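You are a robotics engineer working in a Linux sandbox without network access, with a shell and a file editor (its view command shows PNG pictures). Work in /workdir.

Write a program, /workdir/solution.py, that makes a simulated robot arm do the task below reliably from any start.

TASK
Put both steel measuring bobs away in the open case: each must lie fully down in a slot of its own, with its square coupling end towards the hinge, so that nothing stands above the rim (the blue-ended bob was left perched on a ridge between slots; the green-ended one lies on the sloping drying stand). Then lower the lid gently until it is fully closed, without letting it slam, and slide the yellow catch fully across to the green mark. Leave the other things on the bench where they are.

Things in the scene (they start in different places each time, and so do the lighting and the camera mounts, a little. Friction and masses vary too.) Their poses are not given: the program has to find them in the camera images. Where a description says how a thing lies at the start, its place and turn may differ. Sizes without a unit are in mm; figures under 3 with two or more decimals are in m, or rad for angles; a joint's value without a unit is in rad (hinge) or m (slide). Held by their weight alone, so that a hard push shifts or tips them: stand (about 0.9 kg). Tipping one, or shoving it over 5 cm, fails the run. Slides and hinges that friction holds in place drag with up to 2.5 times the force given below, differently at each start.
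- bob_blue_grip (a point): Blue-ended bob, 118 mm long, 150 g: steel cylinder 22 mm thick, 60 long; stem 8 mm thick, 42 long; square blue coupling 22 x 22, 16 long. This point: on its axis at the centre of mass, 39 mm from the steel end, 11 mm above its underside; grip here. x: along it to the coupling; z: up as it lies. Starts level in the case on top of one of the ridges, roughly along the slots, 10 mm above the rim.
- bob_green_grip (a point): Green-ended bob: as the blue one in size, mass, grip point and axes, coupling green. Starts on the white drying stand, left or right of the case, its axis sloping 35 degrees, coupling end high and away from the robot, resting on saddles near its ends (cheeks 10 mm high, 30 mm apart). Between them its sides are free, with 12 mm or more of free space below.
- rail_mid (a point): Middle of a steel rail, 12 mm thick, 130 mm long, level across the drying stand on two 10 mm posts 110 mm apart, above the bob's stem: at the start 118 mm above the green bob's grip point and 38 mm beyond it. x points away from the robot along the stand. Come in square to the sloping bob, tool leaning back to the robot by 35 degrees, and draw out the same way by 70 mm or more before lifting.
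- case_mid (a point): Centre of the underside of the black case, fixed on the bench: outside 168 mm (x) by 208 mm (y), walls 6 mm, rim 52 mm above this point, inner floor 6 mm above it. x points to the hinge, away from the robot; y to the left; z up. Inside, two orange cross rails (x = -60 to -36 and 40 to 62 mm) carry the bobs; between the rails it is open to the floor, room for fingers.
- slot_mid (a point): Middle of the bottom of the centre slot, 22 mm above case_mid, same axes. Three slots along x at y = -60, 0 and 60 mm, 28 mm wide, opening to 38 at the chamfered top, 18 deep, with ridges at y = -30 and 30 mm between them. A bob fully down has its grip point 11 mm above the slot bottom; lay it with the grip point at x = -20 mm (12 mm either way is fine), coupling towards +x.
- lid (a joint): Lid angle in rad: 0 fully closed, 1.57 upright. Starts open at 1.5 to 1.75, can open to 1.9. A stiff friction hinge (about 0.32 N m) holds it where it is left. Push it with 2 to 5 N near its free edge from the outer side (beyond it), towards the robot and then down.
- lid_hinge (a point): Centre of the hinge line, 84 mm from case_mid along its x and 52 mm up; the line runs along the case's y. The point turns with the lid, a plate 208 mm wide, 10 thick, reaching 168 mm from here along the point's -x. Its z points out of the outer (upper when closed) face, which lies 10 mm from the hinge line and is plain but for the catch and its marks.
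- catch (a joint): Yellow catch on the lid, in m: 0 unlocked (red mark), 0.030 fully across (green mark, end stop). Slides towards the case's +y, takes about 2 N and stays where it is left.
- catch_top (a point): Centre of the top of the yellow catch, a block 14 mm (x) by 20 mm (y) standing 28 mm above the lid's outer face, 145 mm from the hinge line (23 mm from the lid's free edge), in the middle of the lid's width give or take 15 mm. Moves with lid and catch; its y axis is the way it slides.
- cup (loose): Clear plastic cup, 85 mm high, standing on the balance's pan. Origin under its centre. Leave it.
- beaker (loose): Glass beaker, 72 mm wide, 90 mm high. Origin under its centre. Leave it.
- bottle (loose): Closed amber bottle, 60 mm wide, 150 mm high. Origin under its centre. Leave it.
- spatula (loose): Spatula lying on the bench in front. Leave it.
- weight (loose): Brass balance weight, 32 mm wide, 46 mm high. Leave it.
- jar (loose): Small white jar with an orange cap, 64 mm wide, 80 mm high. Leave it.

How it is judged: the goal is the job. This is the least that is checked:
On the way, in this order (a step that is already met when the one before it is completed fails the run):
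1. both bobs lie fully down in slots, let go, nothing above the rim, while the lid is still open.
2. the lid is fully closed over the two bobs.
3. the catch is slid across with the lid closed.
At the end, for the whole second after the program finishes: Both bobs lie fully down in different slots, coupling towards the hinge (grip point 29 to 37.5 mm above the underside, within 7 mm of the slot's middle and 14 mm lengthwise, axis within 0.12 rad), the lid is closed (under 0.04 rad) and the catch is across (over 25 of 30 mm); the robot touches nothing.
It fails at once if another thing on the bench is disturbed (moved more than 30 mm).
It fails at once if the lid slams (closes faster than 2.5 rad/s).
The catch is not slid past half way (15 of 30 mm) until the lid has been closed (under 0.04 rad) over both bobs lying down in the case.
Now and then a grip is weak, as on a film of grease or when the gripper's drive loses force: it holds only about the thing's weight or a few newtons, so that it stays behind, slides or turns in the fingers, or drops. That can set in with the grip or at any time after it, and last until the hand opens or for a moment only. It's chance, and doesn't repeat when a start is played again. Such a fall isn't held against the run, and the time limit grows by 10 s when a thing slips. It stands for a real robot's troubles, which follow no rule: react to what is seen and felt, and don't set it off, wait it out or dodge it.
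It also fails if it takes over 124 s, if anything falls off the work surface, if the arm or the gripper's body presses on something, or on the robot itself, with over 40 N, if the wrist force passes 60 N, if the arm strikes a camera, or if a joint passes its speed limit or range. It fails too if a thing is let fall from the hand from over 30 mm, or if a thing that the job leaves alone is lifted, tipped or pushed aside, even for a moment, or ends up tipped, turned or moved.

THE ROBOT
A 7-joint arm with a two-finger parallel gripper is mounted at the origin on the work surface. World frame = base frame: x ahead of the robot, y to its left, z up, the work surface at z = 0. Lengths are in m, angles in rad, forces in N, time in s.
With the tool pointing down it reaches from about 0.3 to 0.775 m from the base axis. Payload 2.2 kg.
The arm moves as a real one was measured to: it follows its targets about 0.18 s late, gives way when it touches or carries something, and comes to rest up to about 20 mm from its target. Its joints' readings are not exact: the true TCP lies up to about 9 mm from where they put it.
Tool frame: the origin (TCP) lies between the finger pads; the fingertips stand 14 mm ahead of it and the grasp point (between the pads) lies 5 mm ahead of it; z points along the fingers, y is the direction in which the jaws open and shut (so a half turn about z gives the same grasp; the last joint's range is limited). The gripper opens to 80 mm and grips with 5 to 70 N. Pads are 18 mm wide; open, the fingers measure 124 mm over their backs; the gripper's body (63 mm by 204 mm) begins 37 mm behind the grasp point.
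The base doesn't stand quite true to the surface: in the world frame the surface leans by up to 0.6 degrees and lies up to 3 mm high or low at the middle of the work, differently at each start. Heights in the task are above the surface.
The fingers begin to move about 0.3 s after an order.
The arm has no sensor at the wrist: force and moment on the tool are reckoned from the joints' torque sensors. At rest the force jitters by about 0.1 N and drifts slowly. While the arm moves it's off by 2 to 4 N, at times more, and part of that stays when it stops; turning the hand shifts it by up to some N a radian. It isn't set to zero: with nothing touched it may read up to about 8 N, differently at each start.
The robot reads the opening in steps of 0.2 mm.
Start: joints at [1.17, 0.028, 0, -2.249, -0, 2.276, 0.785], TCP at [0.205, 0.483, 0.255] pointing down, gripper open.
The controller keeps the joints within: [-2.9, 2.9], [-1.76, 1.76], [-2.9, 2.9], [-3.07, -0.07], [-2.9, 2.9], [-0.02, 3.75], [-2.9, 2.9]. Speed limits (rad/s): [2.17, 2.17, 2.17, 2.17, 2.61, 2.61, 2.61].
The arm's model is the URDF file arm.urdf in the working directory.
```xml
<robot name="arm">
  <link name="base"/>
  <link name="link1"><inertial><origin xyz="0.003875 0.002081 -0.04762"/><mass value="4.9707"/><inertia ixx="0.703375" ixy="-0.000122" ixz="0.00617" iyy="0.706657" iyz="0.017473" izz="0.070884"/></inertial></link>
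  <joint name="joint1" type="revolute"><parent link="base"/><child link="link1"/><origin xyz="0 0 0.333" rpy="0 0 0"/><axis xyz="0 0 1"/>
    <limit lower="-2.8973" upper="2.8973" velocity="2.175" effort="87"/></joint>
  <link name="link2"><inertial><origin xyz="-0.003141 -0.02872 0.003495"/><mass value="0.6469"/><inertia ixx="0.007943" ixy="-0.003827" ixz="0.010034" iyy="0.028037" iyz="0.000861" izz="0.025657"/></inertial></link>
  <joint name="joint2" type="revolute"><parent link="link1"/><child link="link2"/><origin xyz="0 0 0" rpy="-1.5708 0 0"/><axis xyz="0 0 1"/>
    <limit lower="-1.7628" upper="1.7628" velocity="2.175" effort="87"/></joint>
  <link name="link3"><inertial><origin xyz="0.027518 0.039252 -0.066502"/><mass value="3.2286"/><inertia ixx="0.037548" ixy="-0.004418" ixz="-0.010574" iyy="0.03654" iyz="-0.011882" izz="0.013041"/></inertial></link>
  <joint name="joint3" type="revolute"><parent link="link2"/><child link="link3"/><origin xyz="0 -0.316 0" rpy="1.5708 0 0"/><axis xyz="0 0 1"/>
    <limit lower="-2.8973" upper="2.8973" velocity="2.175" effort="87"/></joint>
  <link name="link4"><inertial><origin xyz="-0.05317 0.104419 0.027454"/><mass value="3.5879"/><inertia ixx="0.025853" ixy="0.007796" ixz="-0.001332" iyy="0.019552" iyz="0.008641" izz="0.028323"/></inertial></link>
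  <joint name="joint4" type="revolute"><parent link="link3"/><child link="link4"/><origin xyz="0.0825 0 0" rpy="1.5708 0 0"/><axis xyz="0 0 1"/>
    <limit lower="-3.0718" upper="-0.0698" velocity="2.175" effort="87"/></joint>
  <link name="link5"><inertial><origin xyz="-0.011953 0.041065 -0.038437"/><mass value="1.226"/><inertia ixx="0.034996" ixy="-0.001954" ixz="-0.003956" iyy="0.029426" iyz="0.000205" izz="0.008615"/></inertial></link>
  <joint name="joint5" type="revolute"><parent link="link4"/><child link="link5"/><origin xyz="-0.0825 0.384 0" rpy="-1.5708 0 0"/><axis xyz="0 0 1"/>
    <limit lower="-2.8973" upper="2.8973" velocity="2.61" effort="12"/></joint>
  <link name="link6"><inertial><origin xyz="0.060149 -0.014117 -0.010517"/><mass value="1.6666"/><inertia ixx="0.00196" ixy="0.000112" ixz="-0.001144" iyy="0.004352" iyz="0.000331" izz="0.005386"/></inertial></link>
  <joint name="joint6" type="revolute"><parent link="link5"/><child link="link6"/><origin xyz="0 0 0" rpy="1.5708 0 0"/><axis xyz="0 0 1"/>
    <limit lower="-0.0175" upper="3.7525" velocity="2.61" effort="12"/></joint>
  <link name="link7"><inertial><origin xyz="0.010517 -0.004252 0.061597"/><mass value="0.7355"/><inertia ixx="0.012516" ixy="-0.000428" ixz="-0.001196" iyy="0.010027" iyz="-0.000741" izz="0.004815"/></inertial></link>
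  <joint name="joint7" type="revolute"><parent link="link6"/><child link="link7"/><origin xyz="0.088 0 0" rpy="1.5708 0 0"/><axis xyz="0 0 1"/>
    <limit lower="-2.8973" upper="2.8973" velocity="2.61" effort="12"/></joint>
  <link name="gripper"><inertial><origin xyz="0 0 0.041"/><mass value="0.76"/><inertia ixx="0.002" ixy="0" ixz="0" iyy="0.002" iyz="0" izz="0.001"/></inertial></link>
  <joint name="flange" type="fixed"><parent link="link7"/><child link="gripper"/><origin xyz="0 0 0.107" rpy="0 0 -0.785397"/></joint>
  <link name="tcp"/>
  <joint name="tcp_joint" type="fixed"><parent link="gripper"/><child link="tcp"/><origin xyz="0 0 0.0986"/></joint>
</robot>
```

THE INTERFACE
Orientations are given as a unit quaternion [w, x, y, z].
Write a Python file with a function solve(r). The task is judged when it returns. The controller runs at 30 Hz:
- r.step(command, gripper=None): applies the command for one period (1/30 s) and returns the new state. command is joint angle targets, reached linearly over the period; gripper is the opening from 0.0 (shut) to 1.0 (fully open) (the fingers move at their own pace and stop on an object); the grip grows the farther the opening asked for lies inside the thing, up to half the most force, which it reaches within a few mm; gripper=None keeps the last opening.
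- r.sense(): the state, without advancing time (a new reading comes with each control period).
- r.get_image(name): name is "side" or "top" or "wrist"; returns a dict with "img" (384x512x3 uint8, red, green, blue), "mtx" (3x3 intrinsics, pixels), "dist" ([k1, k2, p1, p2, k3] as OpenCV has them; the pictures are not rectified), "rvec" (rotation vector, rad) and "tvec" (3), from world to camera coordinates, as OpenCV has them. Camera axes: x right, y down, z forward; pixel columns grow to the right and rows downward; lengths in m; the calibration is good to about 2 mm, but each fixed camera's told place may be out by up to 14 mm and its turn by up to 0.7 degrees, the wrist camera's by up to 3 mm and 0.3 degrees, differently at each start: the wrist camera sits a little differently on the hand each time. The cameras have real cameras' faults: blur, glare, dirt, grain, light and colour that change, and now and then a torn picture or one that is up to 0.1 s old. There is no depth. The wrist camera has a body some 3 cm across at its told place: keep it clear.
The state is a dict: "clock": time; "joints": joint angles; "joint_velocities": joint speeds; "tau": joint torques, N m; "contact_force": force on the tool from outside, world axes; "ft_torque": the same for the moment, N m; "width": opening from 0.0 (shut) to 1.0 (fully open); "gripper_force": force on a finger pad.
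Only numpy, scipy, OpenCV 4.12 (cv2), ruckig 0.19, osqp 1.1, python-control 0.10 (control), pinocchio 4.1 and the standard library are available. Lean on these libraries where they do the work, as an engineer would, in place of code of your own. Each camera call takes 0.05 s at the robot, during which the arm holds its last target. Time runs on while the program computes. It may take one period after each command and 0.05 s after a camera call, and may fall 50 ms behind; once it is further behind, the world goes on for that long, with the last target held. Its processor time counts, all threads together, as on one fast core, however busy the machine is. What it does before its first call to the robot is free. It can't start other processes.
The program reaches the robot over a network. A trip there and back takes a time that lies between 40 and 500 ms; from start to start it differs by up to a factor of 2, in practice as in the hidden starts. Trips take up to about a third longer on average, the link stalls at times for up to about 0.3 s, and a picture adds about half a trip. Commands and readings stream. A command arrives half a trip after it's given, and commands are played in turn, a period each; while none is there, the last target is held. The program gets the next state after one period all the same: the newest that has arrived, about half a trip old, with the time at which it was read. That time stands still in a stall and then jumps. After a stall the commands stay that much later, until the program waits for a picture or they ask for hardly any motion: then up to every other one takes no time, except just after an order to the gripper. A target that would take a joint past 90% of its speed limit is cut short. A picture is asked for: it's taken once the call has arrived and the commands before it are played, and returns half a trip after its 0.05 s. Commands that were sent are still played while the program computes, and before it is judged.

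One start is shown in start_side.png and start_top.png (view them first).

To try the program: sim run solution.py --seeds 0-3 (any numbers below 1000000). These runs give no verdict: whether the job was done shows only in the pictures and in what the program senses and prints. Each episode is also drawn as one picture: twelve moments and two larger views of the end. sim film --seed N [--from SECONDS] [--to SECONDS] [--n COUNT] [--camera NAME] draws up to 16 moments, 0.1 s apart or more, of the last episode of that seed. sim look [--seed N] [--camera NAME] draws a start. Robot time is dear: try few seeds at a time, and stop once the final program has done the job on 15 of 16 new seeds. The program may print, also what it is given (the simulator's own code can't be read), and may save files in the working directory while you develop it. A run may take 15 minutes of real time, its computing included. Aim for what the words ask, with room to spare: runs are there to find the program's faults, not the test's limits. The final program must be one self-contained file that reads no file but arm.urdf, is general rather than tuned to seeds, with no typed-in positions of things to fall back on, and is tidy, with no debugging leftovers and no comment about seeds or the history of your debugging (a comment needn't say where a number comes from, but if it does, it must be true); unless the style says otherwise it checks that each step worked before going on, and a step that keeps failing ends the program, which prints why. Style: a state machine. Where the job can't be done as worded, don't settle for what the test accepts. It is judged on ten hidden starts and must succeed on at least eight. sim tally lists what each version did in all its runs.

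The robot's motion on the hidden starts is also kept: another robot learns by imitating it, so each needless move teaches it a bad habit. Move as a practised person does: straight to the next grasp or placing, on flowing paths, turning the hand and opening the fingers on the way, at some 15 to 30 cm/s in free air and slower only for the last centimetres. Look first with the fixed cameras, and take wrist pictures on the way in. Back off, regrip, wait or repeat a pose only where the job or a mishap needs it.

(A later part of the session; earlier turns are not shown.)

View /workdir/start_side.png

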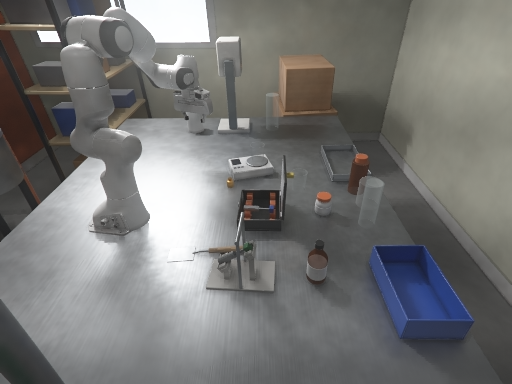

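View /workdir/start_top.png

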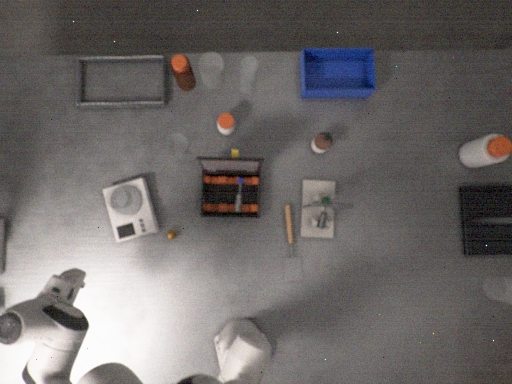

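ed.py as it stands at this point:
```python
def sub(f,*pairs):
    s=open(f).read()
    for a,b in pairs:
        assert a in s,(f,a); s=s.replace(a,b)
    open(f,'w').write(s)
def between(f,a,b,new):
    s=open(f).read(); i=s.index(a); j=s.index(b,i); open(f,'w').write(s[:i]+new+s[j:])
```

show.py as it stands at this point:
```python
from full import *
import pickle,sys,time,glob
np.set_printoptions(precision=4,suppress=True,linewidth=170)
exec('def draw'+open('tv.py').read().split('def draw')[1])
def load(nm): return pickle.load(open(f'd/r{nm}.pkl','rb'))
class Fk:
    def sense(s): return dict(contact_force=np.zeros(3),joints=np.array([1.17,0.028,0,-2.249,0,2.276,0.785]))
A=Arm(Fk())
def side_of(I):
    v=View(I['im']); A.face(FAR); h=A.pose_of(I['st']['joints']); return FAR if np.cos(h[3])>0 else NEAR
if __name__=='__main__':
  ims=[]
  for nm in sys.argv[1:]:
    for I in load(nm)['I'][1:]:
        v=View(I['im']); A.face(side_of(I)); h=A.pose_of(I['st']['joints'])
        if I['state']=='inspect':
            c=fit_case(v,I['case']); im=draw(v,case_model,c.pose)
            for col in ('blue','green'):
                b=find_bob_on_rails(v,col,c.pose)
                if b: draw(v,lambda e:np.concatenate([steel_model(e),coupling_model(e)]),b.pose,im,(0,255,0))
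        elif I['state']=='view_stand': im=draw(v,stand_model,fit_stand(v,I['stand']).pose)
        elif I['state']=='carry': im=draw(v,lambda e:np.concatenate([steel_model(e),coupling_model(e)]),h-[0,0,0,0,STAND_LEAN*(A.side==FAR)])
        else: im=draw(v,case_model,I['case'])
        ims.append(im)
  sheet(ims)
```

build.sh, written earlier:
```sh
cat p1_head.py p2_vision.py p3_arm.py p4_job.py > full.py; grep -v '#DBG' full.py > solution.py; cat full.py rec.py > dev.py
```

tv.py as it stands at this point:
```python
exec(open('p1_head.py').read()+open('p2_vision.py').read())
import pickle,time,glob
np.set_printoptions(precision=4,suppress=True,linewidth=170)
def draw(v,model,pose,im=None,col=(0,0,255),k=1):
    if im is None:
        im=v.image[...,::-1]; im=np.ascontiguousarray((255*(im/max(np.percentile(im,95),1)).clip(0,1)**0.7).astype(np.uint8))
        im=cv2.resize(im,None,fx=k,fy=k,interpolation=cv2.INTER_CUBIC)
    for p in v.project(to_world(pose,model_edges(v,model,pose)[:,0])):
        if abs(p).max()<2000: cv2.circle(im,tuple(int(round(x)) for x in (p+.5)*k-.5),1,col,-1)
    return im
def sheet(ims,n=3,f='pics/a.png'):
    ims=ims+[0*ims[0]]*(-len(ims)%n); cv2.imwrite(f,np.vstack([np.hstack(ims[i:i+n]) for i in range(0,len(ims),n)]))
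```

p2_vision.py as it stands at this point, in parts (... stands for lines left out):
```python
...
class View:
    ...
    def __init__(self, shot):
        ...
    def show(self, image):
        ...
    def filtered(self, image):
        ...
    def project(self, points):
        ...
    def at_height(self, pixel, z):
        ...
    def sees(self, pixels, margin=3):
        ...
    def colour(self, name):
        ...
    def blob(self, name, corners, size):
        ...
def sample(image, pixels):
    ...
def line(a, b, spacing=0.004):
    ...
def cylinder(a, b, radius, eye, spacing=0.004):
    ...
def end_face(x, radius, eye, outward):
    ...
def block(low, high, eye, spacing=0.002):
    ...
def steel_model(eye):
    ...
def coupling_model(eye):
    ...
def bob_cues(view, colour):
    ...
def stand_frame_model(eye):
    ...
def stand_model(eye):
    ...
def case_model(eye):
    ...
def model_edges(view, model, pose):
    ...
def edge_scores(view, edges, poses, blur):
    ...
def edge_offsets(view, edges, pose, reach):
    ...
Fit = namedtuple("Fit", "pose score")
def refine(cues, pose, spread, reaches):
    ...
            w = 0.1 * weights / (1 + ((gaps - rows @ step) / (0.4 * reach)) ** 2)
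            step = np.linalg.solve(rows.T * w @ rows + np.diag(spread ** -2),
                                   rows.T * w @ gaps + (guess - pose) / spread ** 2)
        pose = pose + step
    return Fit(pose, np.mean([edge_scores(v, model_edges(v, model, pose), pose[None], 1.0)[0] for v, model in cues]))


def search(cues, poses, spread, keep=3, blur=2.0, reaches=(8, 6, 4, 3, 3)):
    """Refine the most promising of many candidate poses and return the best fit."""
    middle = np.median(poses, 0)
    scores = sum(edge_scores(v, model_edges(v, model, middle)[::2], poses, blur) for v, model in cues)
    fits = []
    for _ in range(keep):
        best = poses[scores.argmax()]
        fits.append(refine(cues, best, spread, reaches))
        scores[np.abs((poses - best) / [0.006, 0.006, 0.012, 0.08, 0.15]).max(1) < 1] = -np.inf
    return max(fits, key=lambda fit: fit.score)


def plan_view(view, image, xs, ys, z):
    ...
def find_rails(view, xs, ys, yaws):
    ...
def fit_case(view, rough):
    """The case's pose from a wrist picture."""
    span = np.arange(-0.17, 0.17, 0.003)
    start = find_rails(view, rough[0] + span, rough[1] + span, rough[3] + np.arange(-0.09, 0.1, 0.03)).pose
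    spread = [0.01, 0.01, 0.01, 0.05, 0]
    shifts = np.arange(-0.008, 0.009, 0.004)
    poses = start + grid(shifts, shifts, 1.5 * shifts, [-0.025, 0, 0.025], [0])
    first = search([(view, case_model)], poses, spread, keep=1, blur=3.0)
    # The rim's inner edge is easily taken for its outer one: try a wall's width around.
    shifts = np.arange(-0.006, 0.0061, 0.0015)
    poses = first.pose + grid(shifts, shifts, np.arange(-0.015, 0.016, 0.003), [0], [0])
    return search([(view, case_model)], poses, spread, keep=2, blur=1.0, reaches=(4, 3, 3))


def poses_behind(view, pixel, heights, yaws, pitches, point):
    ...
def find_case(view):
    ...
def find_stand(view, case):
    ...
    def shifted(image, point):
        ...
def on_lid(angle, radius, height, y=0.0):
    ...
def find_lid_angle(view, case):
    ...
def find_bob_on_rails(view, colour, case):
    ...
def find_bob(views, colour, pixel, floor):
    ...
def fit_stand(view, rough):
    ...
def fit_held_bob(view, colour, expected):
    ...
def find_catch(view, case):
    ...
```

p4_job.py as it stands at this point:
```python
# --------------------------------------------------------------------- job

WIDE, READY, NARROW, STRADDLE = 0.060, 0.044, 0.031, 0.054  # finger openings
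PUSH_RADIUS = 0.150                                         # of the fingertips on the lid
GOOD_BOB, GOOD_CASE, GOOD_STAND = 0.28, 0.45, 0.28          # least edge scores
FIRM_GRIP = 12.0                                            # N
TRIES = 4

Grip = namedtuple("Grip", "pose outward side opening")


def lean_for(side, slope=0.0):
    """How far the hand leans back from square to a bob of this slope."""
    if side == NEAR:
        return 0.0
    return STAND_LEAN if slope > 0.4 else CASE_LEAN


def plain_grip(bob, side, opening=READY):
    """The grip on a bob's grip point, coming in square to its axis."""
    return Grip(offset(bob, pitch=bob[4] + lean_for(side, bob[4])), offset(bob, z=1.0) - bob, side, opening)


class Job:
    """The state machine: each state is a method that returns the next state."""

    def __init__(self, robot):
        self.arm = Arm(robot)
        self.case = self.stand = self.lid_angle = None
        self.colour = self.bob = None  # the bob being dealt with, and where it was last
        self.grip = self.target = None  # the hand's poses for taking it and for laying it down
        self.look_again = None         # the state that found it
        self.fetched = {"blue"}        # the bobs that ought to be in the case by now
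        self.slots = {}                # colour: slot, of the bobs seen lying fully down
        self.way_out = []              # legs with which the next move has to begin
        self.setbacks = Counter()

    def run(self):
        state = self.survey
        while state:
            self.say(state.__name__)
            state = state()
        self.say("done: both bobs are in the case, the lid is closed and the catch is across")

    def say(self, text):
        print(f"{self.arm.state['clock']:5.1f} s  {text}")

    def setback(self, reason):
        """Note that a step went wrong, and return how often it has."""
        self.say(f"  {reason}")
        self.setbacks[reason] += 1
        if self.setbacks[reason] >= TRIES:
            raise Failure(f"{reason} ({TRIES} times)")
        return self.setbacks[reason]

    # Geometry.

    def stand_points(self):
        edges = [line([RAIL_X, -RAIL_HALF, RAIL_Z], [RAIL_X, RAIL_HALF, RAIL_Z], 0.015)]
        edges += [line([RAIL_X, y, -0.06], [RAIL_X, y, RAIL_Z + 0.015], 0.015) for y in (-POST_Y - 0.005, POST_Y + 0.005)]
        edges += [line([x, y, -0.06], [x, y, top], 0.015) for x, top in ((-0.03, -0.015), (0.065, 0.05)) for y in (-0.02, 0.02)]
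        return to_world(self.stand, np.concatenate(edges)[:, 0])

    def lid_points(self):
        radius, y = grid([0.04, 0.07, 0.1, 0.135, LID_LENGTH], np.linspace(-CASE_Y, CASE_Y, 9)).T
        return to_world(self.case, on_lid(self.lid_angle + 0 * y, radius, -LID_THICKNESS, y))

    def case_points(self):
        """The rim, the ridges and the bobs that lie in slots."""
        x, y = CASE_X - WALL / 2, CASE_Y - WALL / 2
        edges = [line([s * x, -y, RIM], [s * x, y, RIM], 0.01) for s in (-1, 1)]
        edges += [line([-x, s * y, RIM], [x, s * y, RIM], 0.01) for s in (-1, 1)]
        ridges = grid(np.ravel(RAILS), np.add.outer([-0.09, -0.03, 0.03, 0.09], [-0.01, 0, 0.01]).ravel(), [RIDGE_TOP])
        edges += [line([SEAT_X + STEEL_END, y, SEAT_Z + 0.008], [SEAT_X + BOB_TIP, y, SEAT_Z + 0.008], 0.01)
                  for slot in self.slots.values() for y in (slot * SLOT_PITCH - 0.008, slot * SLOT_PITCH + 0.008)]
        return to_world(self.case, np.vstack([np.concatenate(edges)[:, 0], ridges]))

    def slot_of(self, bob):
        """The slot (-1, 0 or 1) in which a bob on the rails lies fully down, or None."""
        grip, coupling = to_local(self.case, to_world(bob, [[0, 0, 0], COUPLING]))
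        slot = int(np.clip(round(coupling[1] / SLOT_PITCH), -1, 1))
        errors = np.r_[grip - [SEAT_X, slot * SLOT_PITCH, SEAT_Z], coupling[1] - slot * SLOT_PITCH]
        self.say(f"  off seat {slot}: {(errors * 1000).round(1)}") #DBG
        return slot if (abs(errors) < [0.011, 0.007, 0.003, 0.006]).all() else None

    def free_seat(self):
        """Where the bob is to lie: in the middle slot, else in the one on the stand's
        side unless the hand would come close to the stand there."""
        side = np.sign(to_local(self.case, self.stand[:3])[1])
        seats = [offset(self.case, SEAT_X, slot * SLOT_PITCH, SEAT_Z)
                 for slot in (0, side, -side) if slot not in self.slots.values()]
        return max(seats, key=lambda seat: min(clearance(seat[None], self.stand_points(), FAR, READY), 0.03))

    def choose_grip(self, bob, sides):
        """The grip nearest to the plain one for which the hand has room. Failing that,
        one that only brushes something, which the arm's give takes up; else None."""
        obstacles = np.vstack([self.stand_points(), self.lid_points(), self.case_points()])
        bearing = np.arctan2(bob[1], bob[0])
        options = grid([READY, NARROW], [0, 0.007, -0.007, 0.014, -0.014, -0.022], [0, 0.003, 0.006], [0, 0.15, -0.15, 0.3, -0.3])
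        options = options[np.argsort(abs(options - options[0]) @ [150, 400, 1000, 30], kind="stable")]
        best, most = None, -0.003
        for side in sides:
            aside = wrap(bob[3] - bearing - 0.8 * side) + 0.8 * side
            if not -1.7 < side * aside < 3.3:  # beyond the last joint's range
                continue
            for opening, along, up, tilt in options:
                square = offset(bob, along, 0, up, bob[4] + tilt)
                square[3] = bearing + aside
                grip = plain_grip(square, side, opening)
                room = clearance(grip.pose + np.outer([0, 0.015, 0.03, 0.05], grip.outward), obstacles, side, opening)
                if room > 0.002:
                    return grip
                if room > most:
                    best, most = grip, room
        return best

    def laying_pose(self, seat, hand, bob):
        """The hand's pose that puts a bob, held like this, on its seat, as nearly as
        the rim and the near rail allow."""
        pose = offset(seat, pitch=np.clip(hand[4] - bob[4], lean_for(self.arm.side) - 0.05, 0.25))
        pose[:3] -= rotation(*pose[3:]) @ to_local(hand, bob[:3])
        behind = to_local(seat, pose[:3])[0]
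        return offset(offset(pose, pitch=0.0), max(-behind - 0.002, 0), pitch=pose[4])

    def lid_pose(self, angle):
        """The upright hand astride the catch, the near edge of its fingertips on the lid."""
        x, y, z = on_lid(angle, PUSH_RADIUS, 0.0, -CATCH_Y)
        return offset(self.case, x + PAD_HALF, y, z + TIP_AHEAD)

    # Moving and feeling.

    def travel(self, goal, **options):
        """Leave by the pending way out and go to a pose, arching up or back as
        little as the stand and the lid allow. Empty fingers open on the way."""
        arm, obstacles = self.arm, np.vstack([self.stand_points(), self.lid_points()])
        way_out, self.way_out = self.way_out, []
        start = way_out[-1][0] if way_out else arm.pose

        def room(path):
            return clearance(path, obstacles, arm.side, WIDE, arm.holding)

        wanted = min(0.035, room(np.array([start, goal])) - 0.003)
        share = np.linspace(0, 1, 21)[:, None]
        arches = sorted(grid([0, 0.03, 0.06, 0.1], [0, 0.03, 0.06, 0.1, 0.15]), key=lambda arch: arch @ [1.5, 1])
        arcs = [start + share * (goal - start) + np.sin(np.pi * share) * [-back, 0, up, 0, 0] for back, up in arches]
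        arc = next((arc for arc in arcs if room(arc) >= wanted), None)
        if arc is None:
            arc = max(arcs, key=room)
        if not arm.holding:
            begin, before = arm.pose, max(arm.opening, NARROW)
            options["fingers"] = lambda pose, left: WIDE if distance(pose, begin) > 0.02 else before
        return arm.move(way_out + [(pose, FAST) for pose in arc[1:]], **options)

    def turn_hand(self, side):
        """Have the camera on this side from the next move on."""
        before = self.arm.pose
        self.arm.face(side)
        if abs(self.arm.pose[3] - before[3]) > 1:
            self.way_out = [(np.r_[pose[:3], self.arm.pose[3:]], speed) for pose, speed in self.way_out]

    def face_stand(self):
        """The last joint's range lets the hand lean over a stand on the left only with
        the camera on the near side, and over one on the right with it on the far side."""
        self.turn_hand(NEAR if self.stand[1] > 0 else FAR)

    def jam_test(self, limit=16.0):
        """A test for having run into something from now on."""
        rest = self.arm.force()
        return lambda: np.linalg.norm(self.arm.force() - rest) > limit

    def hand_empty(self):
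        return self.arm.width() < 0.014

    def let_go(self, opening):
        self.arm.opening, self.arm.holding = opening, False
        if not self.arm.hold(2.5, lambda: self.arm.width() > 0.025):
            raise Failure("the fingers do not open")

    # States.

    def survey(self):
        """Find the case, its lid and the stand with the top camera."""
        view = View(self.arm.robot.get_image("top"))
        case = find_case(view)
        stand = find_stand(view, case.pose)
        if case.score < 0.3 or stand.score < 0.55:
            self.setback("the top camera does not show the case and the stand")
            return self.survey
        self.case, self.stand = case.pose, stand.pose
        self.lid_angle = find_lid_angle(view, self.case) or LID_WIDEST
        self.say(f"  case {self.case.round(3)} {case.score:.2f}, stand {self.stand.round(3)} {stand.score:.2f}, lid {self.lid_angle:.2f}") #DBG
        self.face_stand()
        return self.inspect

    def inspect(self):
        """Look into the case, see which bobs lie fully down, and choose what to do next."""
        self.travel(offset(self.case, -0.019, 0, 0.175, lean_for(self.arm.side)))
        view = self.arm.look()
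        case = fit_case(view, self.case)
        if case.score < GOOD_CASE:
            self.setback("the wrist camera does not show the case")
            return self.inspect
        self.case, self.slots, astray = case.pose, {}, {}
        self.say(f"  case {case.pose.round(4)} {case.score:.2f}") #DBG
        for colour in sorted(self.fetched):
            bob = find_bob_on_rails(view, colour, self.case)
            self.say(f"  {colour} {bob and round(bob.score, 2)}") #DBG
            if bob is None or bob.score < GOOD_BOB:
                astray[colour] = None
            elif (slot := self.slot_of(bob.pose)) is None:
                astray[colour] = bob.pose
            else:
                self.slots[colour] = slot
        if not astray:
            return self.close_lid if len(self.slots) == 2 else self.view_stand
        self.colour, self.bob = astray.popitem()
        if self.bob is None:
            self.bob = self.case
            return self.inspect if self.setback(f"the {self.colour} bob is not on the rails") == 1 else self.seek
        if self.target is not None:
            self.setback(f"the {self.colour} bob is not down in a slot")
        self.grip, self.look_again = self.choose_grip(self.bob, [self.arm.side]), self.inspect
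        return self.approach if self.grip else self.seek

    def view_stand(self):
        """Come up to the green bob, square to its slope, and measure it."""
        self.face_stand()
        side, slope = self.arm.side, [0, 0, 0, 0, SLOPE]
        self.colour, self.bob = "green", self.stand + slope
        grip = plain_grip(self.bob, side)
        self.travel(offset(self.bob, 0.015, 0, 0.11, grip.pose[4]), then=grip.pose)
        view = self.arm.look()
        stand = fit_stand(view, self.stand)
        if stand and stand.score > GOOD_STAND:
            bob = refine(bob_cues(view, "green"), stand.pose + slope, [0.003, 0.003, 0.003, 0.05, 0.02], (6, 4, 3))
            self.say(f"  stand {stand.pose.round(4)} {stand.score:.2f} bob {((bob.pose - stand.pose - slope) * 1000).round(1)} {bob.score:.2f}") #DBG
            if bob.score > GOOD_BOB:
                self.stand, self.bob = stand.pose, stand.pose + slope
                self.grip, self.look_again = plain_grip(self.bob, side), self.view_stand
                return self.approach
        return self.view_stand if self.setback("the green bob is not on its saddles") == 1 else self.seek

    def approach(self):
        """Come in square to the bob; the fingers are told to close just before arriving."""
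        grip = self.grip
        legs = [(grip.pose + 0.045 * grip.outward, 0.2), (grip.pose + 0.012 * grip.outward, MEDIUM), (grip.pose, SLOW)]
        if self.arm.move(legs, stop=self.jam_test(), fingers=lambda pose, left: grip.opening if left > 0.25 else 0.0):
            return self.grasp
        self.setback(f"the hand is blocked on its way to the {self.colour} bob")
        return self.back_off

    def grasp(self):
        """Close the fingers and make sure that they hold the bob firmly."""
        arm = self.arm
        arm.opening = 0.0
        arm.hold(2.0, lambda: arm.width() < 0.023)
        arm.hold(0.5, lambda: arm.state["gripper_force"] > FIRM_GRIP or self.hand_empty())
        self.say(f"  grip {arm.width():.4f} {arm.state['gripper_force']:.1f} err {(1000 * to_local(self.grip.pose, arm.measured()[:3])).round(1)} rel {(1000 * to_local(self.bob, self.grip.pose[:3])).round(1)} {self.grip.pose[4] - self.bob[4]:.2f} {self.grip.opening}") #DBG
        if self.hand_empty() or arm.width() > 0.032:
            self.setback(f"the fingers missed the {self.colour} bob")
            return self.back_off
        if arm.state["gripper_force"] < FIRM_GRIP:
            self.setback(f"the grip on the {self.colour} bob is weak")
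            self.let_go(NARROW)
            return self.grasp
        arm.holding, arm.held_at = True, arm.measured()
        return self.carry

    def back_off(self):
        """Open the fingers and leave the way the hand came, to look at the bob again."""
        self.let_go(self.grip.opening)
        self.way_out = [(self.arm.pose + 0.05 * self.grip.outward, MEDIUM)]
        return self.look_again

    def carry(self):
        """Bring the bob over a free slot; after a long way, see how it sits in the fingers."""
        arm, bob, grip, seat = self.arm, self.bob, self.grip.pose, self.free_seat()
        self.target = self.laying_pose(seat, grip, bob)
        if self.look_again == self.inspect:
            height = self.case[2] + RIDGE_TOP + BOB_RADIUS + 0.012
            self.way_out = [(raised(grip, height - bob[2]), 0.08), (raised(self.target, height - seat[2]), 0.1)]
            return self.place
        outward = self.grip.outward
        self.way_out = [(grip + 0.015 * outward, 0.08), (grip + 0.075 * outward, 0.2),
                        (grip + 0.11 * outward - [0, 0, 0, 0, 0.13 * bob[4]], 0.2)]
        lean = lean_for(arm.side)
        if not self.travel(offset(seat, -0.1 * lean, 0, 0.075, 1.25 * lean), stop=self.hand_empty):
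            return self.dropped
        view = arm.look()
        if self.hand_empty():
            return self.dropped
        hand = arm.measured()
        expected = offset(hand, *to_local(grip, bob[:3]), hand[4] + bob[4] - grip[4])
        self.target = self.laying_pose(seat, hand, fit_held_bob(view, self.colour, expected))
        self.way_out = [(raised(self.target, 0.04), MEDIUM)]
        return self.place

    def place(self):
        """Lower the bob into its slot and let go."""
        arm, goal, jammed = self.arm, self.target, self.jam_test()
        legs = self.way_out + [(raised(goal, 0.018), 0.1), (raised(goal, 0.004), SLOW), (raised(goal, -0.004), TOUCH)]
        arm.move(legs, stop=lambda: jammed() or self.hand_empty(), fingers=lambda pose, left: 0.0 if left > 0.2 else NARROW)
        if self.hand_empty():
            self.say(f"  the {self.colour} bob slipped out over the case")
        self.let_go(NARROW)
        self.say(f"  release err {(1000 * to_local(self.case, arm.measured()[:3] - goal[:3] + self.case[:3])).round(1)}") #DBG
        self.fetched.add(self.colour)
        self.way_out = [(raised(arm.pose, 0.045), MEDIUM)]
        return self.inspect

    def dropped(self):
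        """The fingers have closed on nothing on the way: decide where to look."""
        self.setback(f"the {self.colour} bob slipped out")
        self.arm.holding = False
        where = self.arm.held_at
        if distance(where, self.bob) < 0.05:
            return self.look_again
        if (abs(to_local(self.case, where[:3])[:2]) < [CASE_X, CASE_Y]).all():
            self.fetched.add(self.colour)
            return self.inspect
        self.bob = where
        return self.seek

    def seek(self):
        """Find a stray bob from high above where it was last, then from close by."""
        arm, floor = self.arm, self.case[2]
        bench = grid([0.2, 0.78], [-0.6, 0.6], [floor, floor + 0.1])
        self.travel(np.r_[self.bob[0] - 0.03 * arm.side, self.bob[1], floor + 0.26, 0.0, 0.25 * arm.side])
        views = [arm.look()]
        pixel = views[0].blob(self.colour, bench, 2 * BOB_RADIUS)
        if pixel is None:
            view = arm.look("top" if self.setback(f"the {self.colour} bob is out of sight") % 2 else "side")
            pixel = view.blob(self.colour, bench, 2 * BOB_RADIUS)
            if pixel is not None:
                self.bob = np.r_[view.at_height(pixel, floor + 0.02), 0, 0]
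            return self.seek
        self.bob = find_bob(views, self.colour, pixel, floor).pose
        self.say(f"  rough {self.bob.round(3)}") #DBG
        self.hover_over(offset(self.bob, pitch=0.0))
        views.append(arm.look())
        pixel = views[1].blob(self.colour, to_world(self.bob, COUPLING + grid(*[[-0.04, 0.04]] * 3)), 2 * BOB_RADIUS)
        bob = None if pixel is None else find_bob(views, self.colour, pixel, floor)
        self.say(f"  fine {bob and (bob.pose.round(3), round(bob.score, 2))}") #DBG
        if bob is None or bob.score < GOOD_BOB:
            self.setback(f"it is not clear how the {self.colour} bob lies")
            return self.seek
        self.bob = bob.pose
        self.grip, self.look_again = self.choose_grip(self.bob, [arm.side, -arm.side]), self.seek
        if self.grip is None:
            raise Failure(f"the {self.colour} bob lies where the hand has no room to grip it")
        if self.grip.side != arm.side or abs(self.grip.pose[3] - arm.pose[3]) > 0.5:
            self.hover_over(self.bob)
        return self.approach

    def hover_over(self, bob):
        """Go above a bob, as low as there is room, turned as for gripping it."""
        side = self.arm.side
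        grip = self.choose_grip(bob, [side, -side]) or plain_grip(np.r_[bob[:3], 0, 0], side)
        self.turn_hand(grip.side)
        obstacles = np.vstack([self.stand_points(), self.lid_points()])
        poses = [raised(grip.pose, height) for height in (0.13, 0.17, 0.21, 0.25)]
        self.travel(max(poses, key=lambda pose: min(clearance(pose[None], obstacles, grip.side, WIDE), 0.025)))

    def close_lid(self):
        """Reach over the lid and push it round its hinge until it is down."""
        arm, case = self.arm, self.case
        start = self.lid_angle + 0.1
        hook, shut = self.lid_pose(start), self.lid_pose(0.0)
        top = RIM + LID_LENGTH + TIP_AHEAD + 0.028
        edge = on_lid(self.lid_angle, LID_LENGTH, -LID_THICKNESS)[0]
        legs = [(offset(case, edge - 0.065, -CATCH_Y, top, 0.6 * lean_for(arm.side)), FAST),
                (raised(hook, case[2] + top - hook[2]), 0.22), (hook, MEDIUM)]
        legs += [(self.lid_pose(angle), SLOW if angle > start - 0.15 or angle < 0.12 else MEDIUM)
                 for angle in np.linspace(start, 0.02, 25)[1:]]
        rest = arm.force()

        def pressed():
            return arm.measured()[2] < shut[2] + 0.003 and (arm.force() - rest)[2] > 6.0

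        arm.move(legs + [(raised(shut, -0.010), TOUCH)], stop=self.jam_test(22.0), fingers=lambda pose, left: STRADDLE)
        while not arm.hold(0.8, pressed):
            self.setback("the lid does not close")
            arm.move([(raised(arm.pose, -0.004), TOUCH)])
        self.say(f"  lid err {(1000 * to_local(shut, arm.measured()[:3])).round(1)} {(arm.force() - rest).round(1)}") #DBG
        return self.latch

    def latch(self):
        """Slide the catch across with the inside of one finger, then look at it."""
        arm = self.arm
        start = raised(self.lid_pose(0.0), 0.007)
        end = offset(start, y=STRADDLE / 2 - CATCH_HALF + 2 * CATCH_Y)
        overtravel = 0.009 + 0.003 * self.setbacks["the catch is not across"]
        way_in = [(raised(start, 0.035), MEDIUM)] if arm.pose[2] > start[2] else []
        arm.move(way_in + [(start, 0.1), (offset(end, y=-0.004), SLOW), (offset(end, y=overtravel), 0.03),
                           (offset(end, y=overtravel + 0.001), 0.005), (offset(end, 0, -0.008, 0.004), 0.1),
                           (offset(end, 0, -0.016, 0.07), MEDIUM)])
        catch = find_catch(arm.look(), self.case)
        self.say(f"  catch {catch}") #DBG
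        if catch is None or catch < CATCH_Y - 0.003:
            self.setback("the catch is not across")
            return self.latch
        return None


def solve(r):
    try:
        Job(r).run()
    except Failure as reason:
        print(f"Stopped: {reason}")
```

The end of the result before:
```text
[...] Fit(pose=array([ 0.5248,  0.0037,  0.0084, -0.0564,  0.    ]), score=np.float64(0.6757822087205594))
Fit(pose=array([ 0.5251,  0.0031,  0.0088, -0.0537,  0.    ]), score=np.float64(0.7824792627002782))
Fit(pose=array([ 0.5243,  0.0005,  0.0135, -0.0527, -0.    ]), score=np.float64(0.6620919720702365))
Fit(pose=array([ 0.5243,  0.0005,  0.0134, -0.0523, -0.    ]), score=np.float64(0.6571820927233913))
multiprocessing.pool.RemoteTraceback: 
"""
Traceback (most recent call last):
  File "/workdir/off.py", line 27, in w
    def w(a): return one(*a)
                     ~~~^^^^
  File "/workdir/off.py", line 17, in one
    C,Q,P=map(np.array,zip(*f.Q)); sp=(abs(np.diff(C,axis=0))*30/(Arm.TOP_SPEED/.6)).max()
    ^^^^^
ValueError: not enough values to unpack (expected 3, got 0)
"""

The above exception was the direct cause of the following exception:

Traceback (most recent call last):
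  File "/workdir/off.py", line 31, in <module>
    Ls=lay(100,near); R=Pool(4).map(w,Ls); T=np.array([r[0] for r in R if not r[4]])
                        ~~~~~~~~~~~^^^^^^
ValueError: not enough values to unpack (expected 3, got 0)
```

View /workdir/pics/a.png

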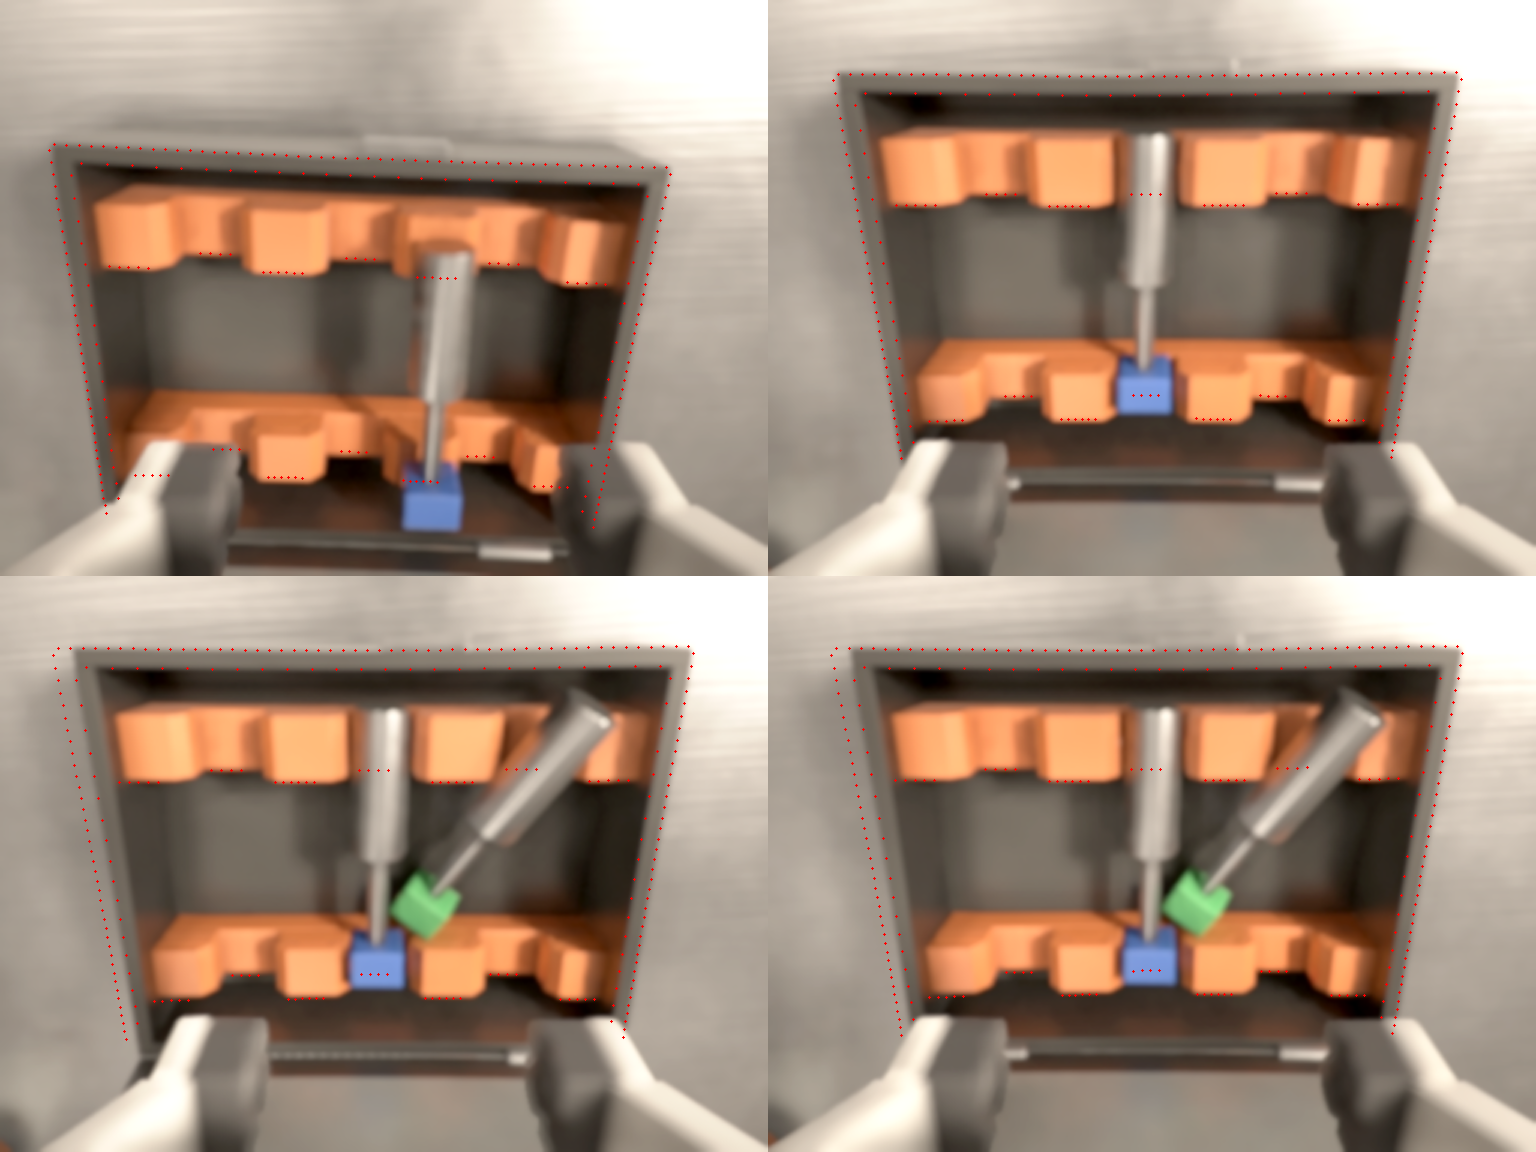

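```bash
cd /workdir; python3 - <<'E'
from ed import *
sub('p2_vision.py',("reaches=(8, 6, 4, 3, 3)):\n    \"\"\"Refine","reaches=(8, 6, 4, 3, 3), apart=0.006):\n    \"\"\"Refine"),
("""of many candidate poses and return the best fit.""","""candidate poses, some way apart, and return the best fit."""),
("scores[np.abs((poses - best) / [0.006, 0.006, 0.012, 0.08, 0.15]).max(1) < 1]","scores[np.abs((poses - best) / [1, 1, 2, 13, 25]).max(1) < apart]"),
("spread, keep=2, blur=1.0, reaches=(4, 3, 3))","spread, keep=7, blur=1.5, reaches=(4, 3, 3), apart=0.0025)"))
sub('p4_job.py',("-0.019, 0, 0.175","-0.016, 0, 0.175"),("WIDE if distance(pose, begin) > 0.02 else before","max(WIDE, before) if distance(pose, begin) > 0.02 else before"))
sub('off.py',("    C,Q,P=","    if not f.Q: return 0,0,1,np.zeros((1,7)),err\n    C,Q,P="),("-0.019","-0.016"))
E
sh build.sh; cat > cf.py <<'E'
from show import *
for f in sorted(glob.glob('d/r*.pkl')):
    t=time.time(); R=[fit_case(View(I['im']),I['case']) for I in load(f[3:-4])['I'] if I['state']=='inspect']; P=np.array([r.pose for r in R])
    print(f,(np.ptp(P,axis=0)*1e3).round(1)[:4],np.round([r.score for r in R],2),round((time.time()-t)/len(R),2))
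E
OMP_NUM_THREADS=1 python3 cf.py; OMP_NUM_THREADS=1 python3 off.py
```

```text
d/r10435.pkl [0.2 0.8 0.5 2.1] [0.63 0.75 0.71 0.71] 0.12
d/r13193.pkl [0.1 0.6 0.3 2. ] [0.58 0.71 0.66] 0.11
d/r14629.pkl [0.4 0.8 0.3 2.5] [0.63 0.71 0.67] 0.16
d/r191.pkl [0.2 0.8 0.1 0.2] [0.84 0.85 0.81] 0.16
d/r21651.pkl [0.4 0.7 0.2 0.7] [0.77 0.71 0.66 0.67] 0.17
d/r24775.pkl [0.2 0.2 0.5 1. ] [0.8  0.8  0.79 0.74] 0.15
d/r24969.pkl [0.4 0.6 0.1 1.1] [0.71 0.81 0.76] 0.15
d/r25223.pkl [0.5 0.5 0.7 2.8] [0.69 0.76 0.73] 0.17
d/r26752.pkl [0.3 0.3 0.3 0.8] [0.78 0.83 0.8 ] 0.17
d/r28789.pkl [0.  0.2 0.  0.6] [0.61 0.66] 0.18
d/r37365.pkl [0.1 0.5 0.3 2.2] [0.7  0.71 0.65] 0.17
d/r40540.pkl [0.  0.3 0.5 1.9] [0.74 0.77 0.73] 0.17
d/r44349.pkl [0.4 0.4 0.3 0. ] [0.62 0.76 0.71] 0.18
d/r44704.pkl [0.2 0.5 0.1 1. ] [0.66 0.78 0.73] 0.1
d/r4938.pkl [0.1 0.2 0.3 0.9] [0.76 0.8  0.75] 0.11
d/r5113.pkl [0.  0.7 0.5 6.6] [0.68 0.78 0.76 0.75] 0.14
d/r61868.pkl [0.3 0.2 0.3 0.6] [0.69 0.77 0.71] 0.19
d/r6791.pkl [0.  0.2 0.1 0.7] [0.78 0.79 0.76] 0.17
d/r7679.pkl [0.6 0.3 0.1 0.6] [0.66 0.79] 0.15
d/r8102.pkl [0.4 0.8 0.8 1.8] [0.64 0.74 0.69] 0.15
[ 0.55  0.15 -0.19] [ 0.33 -0.3  -0.28] 11.3 0.62 [-0.83 -0.25 -0.27 -2.89 -0.35  2.28 -1.99] [ 1.17  0.54  0.63 -2.25  2.36  3.21  1.42] the arm cannot reach [ 0.5   0.1   0.11 -0.19  0.21]
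[ 0.51  0.09 -0.15] [ 0.33 -0.26 -0.3 ] 14.2 0.91 [-0.75 -0.39 -0.29 -2.94 -0.19  2.28 -2.06] [ 1.17  0.71  0.6  -1.89  2.72  3.67  1.25] the arm cannot reach [ 0.5   0.1   0.17 -0.15  0.17]
[ 0.47 -0.12 -0.04] [ 0.31  0.36 -0.09] 10.4 0.64 [-0.15 -0.6  -0.67 -2.95 -1.44  2.28 -2.71] [ 1.3   0.42  0.   -2.25  0.18  2.88  0.78] the arm cannot reach [ 0.26  0.14  0.14 -0.06  0.26]
[ 0.46 -0.09 -0.17] [ 0.31  0.35 -0.11] 10.1 0.63 [-0.07 -0.58 -0.61 -2.95 -1.47  2.23 -2.55] [ 1.26  0.39  0.   -2.25  0.21  2.91  0.78] the arm cannot reach [ 0.25  0.16  0.14 -0.14  0.26]
[ 0.51 -0.09 -0.13] [ 0.35  0.24 -0.37] 22.3 0.87 [-0.06 -0.89 -0.72 -2.98 -1.53  2.18 -2.58] [ 1.18  0.48  0.03 -1.88  0.42  2.83  0.78] 
[ 0.45 -0.05  0.01] [ 0.34  0.32 -0.19] 9.8 0.66 [ 0.01 -0.51 -0.46 -2.94 -1.5   2.23 -2.64] [ 1.17  0.36 -0.   -2.25  0.21  2.94  0.78] the arm cannot reach [ 0.26  0.17  0.14 -0.08  0.26]
[ 0.47  0.12 -0.04] [ 0.34 -0.24 -0.19] 14.6 0.85 [-0.68 -0.45 -0.38 -2.97 -0.15  2.28 -2.02] [ 1.17  0.64  0.61 -2.05  2.82  3.62  1.25] the arm cannot reach [ 0.46  0.12  0.17 -0.04  0.17]
[ 0.54 -0.07 -0.14] [ 0.34  0.25 -0.06] 22.7 0.91 [-0.03 -0.91 -0.74 -2.99 -1.89  2.08 -2.52] [ 1.24  0.54 -0.   -1.6   0.4   2.77  0.78] 
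[ 0.49 -0.13  0.24] [0.35 0.32 0.15] 0.0 0.00 [0. 0. 0. 0. 0. 0. 0.] [0. 0. 0. 0. 0. 0. 0.] the arm cannot reach [ 0.47 -0.14  0.17  0.24  0.  ]
[ 0.48  0.05 -0.18] [ 0.33 -0.24 -0.19] 16.1 0.74 [-0.56 -0.35 -0.33 -2.98 -0.15  2.28 -2.01] [ 1.17  0.64  0.54 -2.05  2.82  3.62  1.22] the arm cannot reach [ 0.47  0.05  0.17 -0.18  0.17]
[ 0.47 -0.13 -0.01] [ 0.32  0.28 -0.31] 10.4 0.62 [-0.2  -0.66 -0.3  -2.91 -1.47  2.22 -2.71] [ 1.17  0.41  0.04 -2.25  0.17  2.89  0.78] the arm cannot reach [ 0.25  0.13  0.24 -0.17  0.28]
[ 0.62 -0.16  0.08] [0.35 0.23 0.1 ] 11.1 0.63 [-0.26 -0.51 -0.42 -2.93 -2.23  2.24 -2.71] [ 1.17  0.68  0.01 -1.93  0.06  2.86  0.78] the arm cannot reach [0.3  0.12 0.16 0.1  0.37]
[ 0.47  0.1  -0.13] [ 0.33 -0.27 -0.26] 14.8 0.75 [-0.74 -0.32 -0.28 -2.95 -0.19  2.28 -2.01] [ 1.17  0.63  0.62 -2.09  2.63  3.62  1.34] the arm cannot reach [ 0.46  0.1   0.17 -0.13  0.17]
[ 0.44  0.06 -0.04] [ 0.32 -0.31 -0.07] 9.7 0.61 [-1.05 -0.49 -0.28 -2.96 -0.18  2.28 -1.88] [ 1.17  0.37  0.57 -2.25  1.99  3.23  1.16] the arm cannot reach [ 0.26 -0.18  0.15 -0.06  0.47]
near 1 fail 12 22.806439393939396 24.4 clear 0.015179692419271274
[ 0.55  0.15 -0.19] [ 0.33 -0.3  -0.28] 11.3 0.62 [-0.83 -0.25 -0.27 -2.89 -0.35  2.28 -1.99] [ 1.17  0.54  0.63 -2.25  2.36  3.21  1.42] the arm cannot reach [ 0.5   0.1   0.11 -0.19  0.21]
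[ 0.48 -0.04  0.01] [ 0.58 -0.29 -0.35] 21.2 1.06 [-1.48 -0.3  -0.31 -2.79 -0.98  2.22  0.1 ] [ 1.17  0.7   0.96 -2.01  0.63  3.6   1.27] 
near 0 fail 1 22.207407407407405 23.933333333333334 clear 0.008915434772450851
```

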